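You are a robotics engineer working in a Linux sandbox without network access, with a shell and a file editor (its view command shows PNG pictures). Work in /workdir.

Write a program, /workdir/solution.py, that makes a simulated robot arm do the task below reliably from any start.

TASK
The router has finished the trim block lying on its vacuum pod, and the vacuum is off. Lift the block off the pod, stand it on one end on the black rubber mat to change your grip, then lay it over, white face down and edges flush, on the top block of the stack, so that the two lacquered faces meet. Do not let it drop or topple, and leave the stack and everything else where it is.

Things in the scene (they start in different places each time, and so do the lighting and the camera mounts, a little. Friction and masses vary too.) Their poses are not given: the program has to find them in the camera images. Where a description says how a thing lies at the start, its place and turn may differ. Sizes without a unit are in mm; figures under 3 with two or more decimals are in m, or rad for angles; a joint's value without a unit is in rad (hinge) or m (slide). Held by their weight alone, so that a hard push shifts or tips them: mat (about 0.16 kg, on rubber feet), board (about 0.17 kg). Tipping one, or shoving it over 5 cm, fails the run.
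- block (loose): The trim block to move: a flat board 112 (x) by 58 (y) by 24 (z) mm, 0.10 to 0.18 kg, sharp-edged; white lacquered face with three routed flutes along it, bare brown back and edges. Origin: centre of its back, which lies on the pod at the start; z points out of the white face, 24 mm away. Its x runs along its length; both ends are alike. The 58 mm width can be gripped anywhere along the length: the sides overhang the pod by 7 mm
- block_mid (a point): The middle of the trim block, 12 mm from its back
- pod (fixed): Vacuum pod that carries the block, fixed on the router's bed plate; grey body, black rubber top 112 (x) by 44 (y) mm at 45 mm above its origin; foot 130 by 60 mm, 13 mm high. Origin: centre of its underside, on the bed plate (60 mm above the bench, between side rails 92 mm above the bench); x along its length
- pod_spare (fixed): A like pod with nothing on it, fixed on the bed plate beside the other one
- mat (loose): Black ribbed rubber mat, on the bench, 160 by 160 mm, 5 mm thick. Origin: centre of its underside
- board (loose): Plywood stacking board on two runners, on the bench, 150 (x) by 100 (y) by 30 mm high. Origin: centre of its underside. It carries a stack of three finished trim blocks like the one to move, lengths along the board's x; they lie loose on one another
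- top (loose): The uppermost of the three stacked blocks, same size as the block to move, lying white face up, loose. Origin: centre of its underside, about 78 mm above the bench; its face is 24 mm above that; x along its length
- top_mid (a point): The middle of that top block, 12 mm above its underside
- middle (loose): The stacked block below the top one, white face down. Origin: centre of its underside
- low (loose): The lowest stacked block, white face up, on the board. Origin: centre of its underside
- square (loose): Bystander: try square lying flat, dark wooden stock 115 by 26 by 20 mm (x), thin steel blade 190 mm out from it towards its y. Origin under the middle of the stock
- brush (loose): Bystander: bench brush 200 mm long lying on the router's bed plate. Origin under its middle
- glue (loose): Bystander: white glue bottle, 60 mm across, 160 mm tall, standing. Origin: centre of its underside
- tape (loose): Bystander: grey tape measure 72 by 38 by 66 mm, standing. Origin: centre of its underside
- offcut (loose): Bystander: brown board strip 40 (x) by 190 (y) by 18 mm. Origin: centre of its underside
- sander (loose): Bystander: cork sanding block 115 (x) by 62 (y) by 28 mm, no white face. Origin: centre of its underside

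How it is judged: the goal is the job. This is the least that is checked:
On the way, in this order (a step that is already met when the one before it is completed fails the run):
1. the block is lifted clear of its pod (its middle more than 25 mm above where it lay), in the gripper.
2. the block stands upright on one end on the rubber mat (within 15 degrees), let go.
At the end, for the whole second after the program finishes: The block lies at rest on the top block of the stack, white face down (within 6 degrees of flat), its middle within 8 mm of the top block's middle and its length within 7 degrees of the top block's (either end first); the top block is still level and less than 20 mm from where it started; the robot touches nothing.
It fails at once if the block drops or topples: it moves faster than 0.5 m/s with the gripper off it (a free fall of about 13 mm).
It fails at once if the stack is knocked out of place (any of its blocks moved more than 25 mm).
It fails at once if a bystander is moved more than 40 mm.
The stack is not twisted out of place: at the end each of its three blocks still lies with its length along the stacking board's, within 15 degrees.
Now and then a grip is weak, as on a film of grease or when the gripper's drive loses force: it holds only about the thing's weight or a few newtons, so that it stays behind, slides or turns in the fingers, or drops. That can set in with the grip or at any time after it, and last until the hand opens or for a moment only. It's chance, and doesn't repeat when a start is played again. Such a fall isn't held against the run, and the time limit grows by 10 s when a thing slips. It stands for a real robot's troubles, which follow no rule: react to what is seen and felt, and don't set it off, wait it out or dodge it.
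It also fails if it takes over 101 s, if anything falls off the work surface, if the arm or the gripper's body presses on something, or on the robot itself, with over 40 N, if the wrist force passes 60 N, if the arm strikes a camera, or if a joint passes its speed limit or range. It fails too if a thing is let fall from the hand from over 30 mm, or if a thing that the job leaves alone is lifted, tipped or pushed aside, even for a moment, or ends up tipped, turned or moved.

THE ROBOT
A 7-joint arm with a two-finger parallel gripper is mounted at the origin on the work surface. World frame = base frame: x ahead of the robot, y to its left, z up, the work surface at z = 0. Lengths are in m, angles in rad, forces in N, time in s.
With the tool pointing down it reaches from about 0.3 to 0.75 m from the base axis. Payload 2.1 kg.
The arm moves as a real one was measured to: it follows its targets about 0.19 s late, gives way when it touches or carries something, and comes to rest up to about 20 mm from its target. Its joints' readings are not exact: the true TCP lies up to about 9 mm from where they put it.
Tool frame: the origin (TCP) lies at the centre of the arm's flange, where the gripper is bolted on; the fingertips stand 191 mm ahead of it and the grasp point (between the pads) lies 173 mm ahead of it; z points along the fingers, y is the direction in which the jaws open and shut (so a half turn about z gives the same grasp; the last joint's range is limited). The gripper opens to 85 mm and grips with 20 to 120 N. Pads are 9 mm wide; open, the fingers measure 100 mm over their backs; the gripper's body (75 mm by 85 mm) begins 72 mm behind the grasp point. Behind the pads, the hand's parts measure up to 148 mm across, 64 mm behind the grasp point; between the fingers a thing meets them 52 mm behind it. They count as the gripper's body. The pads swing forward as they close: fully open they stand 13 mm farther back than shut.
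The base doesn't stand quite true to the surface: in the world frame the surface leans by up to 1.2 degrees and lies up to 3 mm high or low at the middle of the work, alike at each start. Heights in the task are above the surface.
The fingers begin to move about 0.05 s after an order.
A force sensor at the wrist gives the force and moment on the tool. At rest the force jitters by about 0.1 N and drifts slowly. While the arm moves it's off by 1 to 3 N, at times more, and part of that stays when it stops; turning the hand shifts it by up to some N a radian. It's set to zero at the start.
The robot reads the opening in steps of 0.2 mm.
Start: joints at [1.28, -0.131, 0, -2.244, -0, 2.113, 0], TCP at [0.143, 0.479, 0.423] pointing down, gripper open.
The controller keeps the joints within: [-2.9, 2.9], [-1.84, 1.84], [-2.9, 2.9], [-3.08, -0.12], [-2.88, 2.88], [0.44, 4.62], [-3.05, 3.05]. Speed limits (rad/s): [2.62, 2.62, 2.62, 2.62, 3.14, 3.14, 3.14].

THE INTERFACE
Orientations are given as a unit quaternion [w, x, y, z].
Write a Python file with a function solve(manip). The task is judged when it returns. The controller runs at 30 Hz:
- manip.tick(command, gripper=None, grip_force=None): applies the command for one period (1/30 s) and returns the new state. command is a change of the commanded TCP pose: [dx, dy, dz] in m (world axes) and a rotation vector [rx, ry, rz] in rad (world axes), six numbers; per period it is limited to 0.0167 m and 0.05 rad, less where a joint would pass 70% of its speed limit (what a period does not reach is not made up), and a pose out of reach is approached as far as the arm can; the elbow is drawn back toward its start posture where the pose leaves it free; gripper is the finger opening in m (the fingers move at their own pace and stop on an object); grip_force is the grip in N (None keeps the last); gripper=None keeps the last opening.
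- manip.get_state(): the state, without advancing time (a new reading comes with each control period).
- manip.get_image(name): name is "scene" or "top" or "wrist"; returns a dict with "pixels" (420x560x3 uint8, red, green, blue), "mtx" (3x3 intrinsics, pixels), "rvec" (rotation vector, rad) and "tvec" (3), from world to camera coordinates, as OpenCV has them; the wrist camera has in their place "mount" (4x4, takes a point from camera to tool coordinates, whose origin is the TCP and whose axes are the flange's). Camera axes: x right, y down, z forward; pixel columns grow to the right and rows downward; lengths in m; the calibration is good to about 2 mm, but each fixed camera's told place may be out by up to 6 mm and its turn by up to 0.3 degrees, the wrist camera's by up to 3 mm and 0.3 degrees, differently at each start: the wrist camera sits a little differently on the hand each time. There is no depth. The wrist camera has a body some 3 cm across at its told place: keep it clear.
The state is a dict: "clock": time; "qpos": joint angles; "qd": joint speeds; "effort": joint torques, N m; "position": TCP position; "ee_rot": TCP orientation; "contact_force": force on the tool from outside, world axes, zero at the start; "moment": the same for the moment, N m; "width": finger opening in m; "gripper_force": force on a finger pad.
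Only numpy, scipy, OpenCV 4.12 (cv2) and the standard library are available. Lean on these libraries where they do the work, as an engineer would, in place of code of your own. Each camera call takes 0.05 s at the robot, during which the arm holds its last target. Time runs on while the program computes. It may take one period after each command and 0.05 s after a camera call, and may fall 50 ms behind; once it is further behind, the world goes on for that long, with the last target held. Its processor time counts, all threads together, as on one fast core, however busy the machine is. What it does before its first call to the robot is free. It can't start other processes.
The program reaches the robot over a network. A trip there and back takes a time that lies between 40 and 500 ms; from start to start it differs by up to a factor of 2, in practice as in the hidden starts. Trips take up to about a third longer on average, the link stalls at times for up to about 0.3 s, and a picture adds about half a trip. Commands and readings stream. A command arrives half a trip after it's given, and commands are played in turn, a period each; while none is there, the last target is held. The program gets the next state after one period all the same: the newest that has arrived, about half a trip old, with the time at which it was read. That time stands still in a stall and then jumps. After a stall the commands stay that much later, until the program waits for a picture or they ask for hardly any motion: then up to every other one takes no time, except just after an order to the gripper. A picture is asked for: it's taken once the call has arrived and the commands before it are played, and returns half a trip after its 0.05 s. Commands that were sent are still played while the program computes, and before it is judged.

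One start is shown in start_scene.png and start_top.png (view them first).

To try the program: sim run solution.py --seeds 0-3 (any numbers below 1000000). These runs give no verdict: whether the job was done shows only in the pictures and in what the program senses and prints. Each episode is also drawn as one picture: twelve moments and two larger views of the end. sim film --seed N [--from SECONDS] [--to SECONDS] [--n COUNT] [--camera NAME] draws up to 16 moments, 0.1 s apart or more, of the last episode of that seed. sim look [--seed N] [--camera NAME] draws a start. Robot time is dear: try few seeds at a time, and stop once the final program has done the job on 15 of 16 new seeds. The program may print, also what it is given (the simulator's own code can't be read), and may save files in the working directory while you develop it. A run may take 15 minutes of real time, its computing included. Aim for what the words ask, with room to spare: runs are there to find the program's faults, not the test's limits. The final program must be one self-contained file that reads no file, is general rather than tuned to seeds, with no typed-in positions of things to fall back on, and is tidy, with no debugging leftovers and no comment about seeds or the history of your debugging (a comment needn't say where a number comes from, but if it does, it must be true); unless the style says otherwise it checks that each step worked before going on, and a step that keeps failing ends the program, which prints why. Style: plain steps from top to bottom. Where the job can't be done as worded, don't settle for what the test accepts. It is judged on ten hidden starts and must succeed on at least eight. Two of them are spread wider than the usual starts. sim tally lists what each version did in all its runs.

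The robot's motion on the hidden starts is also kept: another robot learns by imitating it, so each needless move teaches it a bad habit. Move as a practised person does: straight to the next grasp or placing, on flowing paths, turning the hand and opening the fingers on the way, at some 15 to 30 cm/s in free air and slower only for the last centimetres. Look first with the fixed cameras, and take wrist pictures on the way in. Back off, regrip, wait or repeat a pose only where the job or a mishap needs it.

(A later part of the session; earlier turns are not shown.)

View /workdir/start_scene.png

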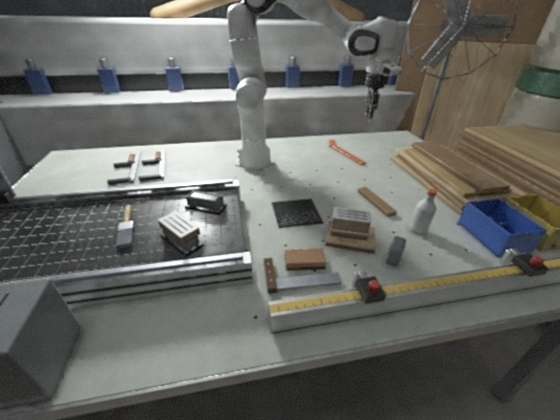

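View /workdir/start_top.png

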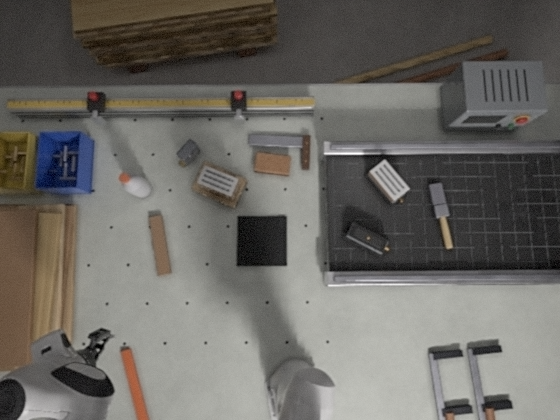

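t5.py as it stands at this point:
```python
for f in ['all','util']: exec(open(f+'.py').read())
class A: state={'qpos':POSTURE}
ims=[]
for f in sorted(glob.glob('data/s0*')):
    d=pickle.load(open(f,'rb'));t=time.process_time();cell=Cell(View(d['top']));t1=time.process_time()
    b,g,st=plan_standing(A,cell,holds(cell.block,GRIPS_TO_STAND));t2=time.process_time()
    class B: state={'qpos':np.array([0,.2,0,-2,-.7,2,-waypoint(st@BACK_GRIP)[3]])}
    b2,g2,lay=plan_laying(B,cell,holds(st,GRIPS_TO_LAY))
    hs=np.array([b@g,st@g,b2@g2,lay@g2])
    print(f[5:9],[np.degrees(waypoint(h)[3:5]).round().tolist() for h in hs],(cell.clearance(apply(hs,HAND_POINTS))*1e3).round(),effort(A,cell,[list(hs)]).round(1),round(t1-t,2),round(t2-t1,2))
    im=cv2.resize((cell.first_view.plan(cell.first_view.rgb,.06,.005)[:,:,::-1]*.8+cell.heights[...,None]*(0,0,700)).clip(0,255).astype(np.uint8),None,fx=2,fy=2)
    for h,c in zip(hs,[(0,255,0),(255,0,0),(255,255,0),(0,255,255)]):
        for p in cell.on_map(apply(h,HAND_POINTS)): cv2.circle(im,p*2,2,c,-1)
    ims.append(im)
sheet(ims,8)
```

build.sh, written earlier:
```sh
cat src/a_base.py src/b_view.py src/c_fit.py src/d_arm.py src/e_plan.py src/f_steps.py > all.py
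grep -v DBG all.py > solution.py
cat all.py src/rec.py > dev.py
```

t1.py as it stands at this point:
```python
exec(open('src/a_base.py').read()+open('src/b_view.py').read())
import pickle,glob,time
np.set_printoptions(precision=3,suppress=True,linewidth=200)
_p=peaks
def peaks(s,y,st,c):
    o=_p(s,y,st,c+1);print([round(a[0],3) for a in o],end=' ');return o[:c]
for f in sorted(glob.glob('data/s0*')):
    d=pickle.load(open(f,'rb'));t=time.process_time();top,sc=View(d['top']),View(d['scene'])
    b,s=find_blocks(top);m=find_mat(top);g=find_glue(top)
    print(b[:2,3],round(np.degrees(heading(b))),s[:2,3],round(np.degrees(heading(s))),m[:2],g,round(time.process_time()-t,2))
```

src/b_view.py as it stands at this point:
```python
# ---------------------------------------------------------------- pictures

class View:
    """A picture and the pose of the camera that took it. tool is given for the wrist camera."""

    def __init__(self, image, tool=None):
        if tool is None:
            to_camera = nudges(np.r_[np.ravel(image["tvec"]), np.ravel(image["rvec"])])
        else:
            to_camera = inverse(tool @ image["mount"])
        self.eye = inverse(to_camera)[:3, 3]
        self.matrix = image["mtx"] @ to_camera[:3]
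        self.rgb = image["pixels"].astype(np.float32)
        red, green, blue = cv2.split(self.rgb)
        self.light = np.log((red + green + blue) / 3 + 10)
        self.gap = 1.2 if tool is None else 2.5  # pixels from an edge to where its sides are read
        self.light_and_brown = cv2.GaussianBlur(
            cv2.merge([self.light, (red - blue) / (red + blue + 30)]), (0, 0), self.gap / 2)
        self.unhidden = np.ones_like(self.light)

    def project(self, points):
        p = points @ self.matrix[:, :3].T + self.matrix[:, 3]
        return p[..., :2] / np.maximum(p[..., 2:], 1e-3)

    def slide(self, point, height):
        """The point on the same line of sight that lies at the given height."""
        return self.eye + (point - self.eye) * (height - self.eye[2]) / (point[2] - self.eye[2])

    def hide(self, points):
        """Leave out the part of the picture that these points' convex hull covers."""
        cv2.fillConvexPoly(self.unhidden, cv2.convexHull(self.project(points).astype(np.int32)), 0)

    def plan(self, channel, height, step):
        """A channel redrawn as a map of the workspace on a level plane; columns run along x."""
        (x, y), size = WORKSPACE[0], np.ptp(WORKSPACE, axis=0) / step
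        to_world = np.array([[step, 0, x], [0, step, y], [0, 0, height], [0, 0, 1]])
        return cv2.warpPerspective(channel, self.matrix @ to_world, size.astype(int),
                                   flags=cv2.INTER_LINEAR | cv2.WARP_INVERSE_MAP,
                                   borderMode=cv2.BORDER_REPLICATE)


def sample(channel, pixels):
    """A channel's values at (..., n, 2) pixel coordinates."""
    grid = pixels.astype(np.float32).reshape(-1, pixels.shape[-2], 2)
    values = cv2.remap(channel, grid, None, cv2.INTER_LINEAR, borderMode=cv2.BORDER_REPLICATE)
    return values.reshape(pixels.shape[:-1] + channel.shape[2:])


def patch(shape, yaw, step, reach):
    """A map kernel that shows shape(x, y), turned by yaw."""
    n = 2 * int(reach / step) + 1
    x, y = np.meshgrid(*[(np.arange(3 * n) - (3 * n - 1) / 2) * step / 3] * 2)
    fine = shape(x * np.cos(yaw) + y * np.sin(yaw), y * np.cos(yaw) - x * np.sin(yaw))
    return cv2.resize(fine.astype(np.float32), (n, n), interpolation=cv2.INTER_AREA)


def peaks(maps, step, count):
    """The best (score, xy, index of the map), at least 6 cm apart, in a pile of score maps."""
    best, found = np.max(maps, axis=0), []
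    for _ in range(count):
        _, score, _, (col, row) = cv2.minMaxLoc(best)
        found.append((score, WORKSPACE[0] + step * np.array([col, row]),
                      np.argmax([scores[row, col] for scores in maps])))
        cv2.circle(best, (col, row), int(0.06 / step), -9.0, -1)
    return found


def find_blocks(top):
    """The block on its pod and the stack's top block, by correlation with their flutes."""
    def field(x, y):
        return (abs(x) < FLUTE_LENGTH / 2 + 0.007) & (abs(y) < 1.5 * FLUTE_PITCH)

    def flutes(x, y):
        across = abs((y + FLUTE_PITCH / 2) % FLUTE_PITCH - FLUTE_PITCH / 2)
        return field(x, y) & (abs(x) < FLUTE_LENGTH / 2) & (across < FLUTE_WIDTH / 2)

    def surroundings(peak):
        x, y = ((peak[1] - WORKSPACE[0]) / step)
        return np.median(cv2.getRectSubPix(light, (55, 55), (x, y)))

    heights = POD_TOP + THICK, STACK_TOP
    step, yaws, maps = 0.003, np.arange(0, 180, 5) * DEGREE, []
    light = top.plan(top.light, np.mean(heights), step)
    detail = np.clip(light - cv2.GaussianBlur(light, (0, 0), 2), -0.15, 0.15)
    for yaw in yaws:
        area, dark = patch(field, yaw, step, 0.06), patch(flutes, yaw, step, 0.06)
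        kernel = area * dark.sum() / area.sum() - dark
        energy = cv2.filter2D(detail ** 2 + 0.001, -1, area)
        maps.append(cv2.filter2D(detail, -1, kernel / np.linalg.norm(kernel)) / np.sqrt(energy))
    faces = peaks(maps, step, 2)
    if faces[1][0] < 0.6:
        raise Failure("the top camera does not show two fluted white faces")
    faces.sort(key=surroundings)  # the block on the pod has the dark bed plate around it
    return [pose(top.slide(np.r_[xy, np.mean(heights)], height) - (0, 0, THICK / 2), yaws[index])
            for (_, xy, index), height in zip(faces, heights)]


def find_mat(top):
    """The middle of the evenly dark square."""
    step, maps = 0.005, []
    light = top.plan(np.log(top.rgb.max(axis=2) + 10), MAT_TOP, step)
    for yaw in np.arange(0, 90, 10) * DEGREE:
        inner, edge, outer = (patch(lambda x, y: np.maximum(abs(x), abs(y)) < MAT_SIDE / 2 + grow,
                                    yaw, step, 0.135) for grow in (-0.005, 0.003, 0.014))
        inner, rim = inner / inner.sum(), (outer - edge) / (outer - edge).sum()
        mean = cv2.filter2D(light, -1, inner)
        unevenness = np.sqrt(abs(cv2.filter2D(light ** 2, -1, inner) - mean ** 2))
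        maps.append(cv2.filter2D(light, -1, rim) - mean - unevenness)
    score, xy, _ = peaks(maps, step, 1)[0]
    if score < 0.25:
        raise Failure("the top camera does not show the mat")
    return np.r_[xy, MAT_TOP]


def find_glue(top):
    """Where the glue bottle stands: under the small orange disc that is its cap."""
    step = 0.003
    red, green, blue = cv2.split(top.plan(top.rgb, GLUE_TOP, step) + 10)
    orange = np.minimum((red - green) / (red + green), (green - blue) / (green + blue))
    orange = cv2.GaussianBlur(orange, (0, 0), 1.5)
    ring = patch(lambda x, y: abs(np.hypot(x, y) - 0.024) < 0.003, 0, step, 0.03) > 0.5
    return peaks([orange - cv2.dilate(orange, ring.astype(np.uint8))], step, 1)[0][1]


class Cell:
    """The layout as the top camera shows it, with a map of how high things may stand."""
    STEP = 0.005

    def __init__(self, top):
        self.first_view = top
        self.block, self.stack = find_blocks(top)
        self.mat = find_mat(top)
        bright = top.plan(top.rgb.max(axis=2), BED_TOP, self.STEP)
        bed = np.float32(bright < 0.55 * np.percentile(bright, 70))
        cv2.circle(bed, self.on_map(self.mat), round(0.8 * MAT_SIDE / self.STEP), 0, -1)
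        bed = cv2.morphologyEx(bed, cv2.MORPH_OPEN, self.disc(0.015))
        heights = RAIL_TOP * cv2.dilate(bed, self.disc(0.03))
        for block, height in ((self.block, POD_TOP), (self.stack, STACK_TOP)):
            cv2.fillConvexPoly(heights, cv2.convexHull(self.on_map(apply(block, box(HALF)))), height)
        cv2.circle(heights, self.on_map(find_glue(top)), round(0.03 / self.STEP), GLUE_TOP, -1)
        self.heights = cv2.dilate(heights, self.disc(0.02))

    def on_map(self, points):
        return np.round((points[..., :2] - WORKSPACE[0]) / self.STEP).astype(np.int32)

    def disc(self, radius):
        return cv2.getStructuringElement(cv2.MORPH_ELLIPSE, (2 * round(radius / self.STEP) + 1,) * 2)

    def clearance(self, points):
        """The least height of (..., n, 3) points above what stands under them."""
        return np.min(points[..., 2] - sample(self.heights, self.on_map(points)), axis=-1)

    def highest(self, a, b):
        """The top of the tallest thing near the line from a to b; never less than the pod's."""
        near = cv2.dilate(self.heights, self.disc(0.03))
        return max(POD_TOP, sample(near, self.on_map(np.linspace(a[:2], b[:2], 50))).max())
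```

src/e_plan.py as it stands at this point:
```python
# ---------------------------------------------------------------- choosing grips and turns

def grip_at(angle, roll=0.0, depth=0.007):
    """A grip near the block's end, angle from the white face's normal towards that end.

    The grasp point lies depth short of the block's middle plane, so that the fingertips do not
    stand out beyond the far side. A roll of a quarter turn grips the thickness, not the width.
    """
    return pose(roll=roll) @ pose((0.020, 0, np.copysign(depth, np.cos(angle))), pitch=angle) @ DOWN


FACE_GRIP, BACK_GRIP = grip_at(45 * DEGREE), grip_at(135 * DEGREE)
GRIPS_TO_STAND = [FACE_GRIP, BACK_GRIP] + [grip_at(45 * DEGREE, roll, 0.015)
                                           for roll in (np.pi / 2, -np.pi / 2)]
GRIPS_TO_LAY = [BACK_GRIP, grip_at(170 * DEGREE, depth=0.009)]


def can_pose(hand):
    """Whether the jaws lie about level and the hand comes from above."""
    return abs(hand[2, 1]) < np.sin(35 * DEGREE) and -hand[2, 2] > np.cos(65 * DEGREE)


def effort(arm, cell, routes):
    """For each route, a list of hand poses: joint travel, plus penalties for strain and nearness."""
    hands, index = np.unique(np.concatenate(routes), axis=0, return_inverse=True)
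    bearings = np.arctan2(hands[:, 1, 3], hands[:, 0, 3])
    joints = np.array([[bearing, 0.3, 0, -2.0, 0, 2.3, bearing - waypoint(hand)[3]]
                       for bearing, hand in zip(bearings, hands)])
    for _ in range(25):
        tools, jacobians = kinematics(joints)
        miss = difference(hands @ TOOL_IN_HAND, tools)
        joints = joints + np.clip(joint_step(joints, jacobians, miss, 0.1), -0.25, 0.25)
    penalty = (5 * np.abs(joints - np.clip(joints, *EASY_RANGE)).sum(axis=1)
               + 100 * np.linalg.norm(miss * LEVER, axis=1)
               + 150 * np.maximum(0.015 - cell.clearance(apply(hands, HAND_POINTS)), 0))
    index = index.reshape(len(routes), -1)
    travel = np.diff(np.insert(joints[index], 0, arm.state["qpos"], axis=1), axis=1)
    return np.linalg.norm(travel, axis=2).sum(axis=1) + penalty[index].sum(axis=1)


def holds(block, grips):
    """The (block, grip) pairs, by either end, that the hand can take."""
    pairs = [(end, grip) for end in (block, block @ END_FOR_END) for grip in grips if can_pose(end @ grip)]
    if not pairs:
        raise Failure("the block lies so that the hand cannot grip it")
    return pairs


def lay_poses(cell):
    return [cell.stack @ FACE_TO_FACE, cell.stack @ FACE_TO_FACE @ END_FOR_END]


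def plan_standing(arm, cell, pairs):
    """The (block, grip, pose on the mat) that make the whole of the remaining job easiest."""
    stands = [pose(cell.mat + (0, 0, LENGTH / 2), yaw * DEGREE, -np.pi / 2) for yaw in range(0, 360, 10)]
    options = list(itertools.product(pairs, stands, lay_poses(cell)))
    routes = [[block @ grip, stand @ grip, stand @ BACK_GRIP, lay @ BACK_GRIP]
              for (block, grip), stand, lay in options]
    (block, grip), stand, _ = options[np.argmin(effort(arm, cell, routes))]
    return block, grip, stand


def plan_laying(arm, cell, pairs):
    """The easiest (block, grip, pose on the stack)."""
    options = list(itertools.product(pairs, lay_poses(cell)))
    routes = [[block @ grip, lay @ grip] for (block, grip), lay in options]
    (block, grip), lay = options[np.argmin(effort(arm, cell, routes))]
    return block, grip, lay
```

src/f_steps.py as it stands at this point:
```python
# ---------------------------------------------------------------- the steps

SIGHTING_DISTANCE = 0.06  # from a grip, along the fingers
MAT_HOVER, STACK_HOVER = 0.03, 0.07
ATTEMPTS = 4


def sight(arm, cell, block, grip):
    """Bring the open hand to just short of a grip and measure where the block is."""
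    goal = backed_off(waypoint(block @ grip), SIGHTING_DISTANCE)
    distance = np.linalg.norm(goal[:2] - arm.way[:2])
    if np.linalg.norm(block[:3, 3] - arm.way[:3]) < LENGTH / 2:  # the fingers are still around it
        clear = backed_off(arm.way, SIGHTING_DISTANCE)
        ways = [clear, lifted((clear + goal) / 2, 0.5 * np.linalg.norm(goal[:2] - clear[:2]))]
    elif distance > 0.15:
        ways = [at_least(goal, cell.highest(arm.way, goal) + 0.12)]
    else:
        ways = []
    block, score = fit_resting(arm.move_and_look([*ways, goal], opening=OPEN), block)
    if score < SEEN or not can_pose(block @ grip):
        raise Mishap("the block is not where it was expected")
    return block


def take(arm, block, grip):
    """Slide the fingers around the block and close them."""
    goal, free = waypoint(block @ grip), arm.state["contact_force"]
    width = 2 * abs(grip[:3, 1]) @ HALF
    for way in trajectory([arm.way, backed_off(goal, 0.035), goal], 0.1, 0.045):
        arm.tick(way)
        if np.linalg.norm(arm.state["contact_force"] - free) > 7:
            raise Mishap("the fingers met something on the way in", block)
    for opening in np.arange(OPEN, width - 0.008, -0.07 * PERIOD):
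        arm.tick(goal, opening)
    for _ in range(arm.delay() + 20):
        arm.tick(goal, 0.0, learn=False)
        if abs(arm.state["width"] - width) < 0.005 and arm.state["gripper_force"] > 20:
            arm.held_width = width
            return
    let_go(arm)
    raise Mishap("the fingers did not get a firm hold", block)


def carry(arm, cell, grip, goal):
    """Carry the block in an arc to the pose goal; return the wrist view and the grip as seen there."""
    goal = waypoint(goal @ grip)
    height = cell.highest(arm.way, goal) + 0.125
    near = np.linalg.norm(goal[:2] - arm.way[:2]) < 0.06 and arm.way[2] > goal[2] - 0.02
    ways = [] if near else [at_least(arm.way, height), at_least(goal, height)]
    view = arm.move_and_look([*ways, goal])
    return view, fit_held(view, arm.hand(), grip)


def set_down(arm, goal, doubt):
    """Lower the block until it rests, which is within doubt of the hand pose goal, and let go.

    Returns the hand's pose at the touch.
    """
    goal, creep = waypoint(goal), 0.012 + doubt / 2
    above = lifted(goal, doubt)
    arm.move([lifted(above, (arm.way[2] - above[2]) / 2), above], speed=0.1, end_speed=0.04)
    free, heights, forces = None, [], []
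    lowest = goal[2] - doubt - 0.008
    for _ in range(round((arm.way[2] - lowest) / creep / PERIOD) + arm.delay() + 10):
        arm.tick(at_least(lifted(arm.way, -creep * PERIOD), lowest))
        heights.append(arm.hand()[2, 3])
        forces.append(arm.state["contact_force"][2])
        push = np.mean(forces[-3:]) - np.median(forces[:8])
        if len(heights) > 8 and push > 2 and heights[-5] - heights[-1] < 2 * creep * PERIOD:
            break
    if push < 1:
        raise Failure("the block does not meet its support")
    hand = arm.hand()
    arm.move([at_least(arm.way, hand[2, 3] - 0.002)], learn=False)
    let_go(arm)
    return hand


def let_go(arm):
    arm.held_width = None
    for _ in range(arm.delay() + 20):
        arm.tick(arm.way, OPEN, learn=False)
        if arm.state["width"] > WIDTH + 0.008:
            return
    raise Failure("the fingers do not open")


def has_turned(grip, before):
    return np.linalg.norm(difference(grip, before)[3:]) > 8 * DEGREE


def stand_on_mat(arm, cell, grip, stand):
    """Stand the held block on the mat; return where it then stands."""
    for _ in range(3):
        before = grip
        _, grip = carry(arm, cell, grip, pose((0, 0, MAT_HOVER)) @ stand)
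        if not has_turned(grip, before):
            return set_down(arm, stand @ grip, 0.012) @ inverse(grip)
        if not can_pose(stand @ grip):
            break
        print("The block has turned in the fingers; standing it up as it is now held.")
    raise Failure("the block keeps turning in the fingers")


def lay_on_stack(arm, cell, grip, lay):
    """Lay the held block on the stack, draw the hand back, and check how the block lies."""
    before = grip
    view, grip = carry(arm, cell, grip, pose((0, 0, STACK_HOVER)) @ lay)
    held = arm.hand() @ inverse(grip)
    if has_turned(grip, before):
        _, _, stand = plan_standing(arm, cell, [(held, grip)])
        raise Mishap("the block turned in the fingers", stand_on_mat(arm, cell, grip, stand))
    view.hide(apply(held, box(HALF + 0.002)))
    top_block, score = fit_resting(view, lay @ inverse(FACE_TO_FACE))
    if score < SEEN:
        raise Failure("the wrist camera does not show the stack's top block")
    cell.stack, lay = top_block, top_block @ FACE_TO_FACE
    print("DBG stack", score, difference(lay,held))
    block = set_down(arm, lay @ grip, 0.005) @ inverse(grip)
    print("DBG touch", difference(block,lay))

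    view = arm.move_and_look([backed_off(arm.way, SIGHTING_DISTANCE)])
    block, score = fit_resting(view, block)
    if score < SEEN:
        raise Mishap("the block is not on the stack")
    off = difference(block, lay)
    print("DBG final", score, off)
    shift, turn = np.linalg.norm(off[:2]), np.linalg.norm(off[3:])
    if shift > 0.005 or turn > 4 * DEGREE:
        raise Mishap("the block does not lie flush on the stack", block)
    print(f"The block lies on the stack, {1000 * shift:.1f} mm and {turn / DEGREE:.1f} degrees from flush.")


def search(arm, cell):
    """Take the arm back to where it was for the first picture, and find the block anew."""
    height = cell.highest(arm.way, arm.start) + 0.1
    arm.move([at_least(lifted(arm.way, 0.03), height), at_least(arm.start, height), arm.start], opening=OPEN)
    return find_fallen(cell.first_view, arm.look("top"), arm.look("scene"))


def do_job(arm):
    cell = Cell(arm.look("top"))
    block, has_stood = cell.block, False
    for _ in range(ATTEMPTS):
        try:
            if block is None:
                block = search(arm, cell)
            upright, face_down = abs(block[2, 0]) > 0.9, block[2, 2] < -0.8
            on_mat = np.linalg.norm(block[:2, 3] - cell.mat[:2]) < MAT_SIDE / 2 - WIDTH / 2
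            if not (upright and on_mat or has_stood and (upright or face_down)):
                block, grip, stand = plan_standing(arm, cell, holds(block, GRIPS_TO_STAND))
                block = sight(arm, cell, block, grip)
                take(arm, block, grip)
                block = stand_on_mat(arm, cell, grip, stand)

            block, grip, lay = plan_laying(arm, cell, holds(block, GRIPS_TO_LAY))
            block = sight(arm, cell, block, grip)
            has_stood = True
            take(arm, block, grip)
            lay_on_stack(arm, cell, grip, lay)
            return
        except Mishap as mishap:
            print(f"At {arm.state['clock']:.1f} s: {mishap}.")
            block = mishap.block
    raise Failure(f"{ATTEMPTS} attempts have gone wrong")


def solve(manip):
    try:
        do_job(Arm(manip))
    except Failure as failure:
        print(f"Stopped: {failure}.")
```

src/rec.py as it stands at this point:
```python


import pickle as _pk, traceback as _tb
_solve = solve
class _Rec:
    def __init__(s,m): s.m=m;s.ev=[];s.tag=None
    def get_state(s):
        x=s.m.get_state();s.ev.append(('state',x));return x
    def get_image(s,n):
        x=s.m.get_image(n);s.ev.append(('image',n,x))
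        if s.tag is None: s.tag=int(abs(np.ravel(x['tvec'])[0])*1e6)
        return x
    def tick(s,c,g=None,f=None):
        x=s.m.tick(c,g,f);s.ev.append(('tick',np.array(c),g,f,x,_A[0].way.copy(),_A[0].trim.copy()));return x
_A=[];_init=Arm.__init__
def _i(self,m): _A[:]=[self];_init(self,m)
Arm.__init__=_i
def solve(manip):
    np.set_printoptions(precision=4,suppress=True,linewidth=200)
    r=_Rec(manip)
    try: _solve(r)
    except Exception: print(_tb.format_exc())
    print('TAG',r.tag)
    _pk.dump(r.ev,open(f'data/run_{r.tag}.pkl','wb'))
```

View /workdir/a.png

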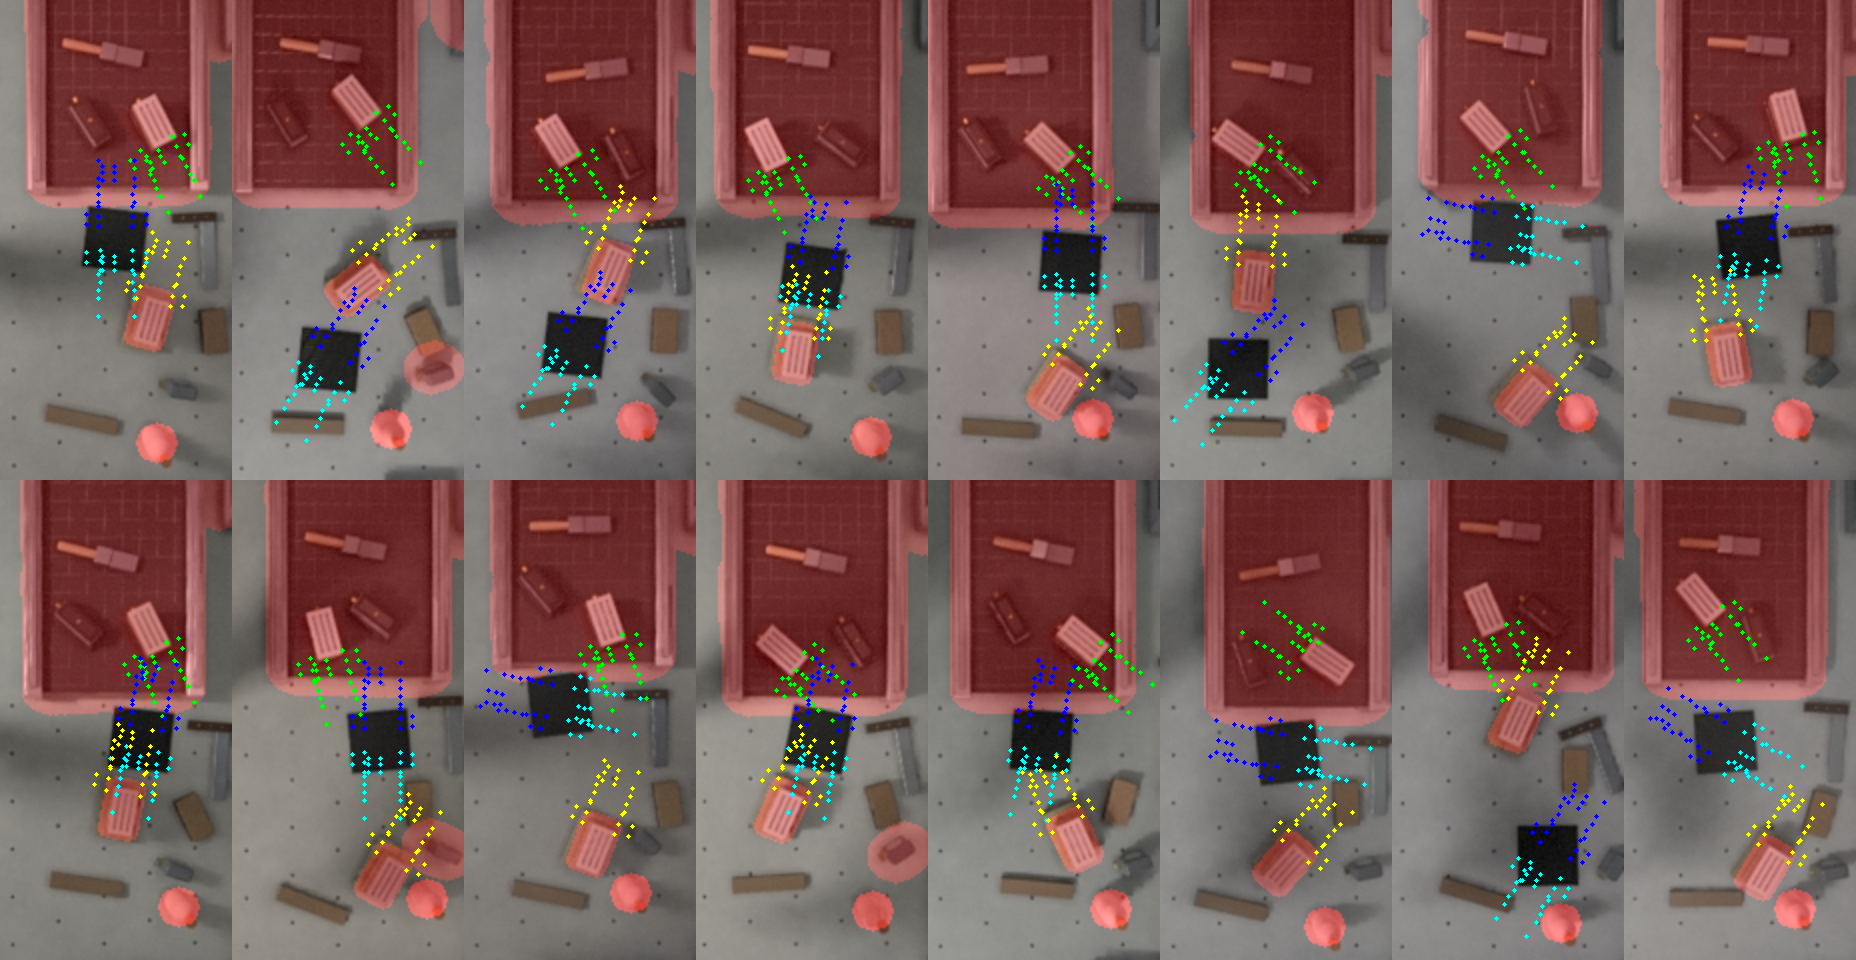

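```bash
cd /workdir; python3 - <<'E'
s=open('src/b_view.py').read()
s=s.replace('(self.stack, STACK_TOP)):','(self.stack, STACK_TOP + berth)):').replace('round(0.03 / self.STEP), GLUE_TOP, -1)','round(0.03 / self.STEP), GLUE_TOP + berth, -1)')
s=s.replace('''        for block, height in ((self.block''','''        berth = 0.015  # extra room above loose things
        for block, height in ((self.block''')
open('src/b_view.py','w').write(s)
s=open('src/e_plan.py').read()
s=s.replace('np.maximum(0.015 - cell','np.maximum(0.01 - cell')
open('src/e_plan.py','w').write(s)
s=open('src/f_steps.py').read()
s=s.replace('cell.highest(arm.way, goal) + 0.125','cell.highest(arm.way, goal) + 0.115')
open('src/f_steps.py','w').write(s)
s=open('src/rec.py').read()
s=s.replace('def solve(manip):','''_F=[];_fb=fit_block
def fit_block(view,guess,spread,pivot=None):
    b,sc=_fb(view,guess,spread,pivot);d=inverse(guess)@b
    print('  fit','held' if pivot is not None else 'rest',round(_A[0].state['clock'],1),round(sc,2),(d[:3,3]*1e3).round(1),np.degrees(Rotation.from_matrix(d[:3,:3]).as_rotvec()).round(1))
    _A[0].manip.ev.append(('fit',guess,b,sc,spread,pivot));return b,sc
def solve(manip):''')
open('src/rec.py','w').write(s)
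E
sh build.sh; python3 t5.py; sim run dev.py --seeds 0,1,13
```

```text
s000 [[65.0, 45.0], [90.0, -45.0], [90.0, 45.0], [105.0, -45.0]] [53. 26. 45. 78.] [9.3] 0.3 0.01
s001 [[50.0, 45.0], [140.0, -45.0], [140.0, 45.0], [140.0, -45.0]] [ 53. 102. 102.  78.] [9.4] 0.3 0.01
s002 [[60.0, 45.0], [90.0, -45.0], [90.0, 45.0], [110.0, -45.0]] [ 53.  45. 102.  66.] [9.5] 0.29 0.01
s003 [[65.0, 45.0], [100.0, -45.0], [100.0, 45.0], [100.0, -45.0]] [53. 26. 45. 78.] [9.4] 0.29 0.02
s004 [[45.0, 45.0], [90.0, -45.0], [90.0, 45.0], [125.0, -45.0]] [ 53.  26. 102.  78.] [8.4] 0.29 0.01
s005 [[35.0, 45.0], [130.0, -45.0], [130.0, 45.0], [95.0, -45.0]] [ 53. 102. 102.  66.] [9.4] 0.28 0.02
s006 [[50.0, 45.0], [20.0, -45.0], [20.0, 45.0], [130.0, -45.0]] [ 53.  10. 102.  78.] [9.1] 0.3 0.02
s007 [[75.0, 45.0], [100.0, -45.0], [100.0, 45.0], [80.0, -45.0]] [ 53.  26. 102.  78.] [9.6] 0.3 0.01
s008 [[65.0, 45.0], [100.0, -45.0], [100.0, 45.0], [100.0, -45.0]] [53. 10. 13. 78.] [8.8] 0.29 0.01
s009 [[75.0, 45.0], [90.0, -45.0], [90.0, 45.0], [120.0, -45.0]] [ 53.  26. 102.  50.] [8.4] 0.28 0.01
s010 [[70.0, 45.0], [80.0, -45.0], [80.0, 45.0], [110.0, -45.0]] [ 53.  10. 102.  78.] [9.4] 0.29 0.02
s011 [[40.0, 45.0], [100.0, -45.0], [100.0, 45.0], [115.0, -45.0]] [53. 10. 45. 78.] [9.] 0.3 0.02
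s012 [[40.0, 45.0], [100.0, -45.0], [100.0, 45.0], [65.0, -45.0]] [ 53.  10. 102.  78.] [10.6] 0.29 0.01
s013 [[-145.0, 45.0], [30.0, -45.0], [30.0, 45.0], [130.0, -45.0]] [ 53.  10. 102.  78.] [10.9] 0.29 0.02
s014 [[65.0, 45.0], [120.0, -45.0], [120.0, 45.0], [115.0, -45.0]] [ 53. 102. 102.  50.] [8.3] 0.29 0.01
s015 [[50.0, 45.0], [30.0, -45.0], [30.0, 45.0], [120.0, -45.0]] [ 53.  70. 102.  78.] [9.] 0.29 0.01
seed 0: ran (30.62 s, 1.05 s of it while the program computed)
  peaks (forces smoothed over 0.04 s; joint_speed as a share of its limit): {'wrist_N': 7.85, 'joint_speed': 0.47}
  printed:
      fit rest 5.6 0.87 [-1.3 -5.8  9.6] [ 0.3  0.7 -0.7]
      fit held 11.4 0.83 [-1.9  0.2 -4.4] [-0.4 -1.1  0.3]
      fit rest 17.8 0.77 [ 2.9 -7.9 -4.9] [ 0.8 -0.1 -0.1]
      fit held 23.4 0.65 [-2.2  0.6 -1. ] [ 0.6  0.  -0.5]
      fit rest 23.4 0.73 [-1.3  2.2  3.2] [-0.3  0.4  2.2]
    DBG stack 0.7337965531782671 [-0.0016 -0.0001 -0.058   0.0212  0.013   0.0352]
    DBG touch [ 0.0004  0.0002 -0.002   0.0035  0.0018  0.0031]
      fit rest 29.0 0.75 [-0.9  1.2  0.7] [-0.7  1.2 -0.7]
    DBG final 0.7478693585063136 [-0.001   0.0007 -0.0027 -0.021   0.0077  0.0159]
    The block lies on the stack, 1.2 mm and 1.6 degrees from flush.
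    TAG 31281
seed 1: ran (29.32 s, 2.06 s of it while the program computed)
  peaks (forces smoothed over 0.04 s; joint_speed as a share of its limit): {'wrist_N': 6.4, 'joint_speed': 0.51}
  printed:
      fit rest 5.3 0.88 [ -4.8 -18.5  12.1] [0.6 1.  2.3]
      fit held 12.0 0.78 [-4.7 -2.8 -7.4] [-0.9  2.8  0.4]
      fit rest 17.6 0.76 [ 6.4 -9.3 -4.3] [ 0.9 -0.2 -0.2]
      fit held 22.8 0.53 [-4.2  1.5 -2.9] [ 2.3 -0.9 -4.8]
      fit held 22.8 0.31 [ 15.8  -1.  -13.1] [  0.2 -32.    0. ]
      fit held 22.8 0.35 [15.5 -1.2 -9.5] [ 0.3 -7.3 -0.9]
      fit held 22.8 0.48 [-10.5  -1.7  -4.8] [  1.9 -18.5  -1.1]
      fit held 22.8 0.52 [-6.  -2.  -4.1] [ 1.1 -1.5 -1.1]
      fit held 22.8 0.53 [-0.4  1.5  5.5] [ 1.1 25.  -5.2]
      fit held 22.8 0.55 [-7.5 -1.7 -4.7] [-0.2 21.4 -1.5]
      fit held 22.8 0.39 [-15.7  -2.2 -12.7] [-0.2 12.9 -1.5]
      fit held 27.8 0.69 [ 0.9 -0.1 -3.9] [ 0.4 -8.1  0.1]
    Stopped: the block keeps turning in the fingers.
    TAG 53256
seed 13: ran (18.28 s, 0.63 s of it while the program computed)
  peaks (forces smoothed over 0.04 s; joint_speed as a share of its limit): {'wrist_N': 6.48, 'joint_speed': 0.7}
  printed:
      fit rest 6.7 0.84 [5.5 5.4 4.2] [ 0.2 -0.3  0.5]
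      fit held 13.4 0.74 [-2.3  1.  -2.3] [ 0.4 -0.1  0.2]
    Stopped: the block does not meet its support.
    TAG 46578
seed 0 drawn, picture: /workdir/pics/film_24_0.png
seed 1 drawn, picture: /workdir/pics/film_24_1.png
seed 13 drawn, picture: /workdir/pics/film_24_13.png
3 run
```

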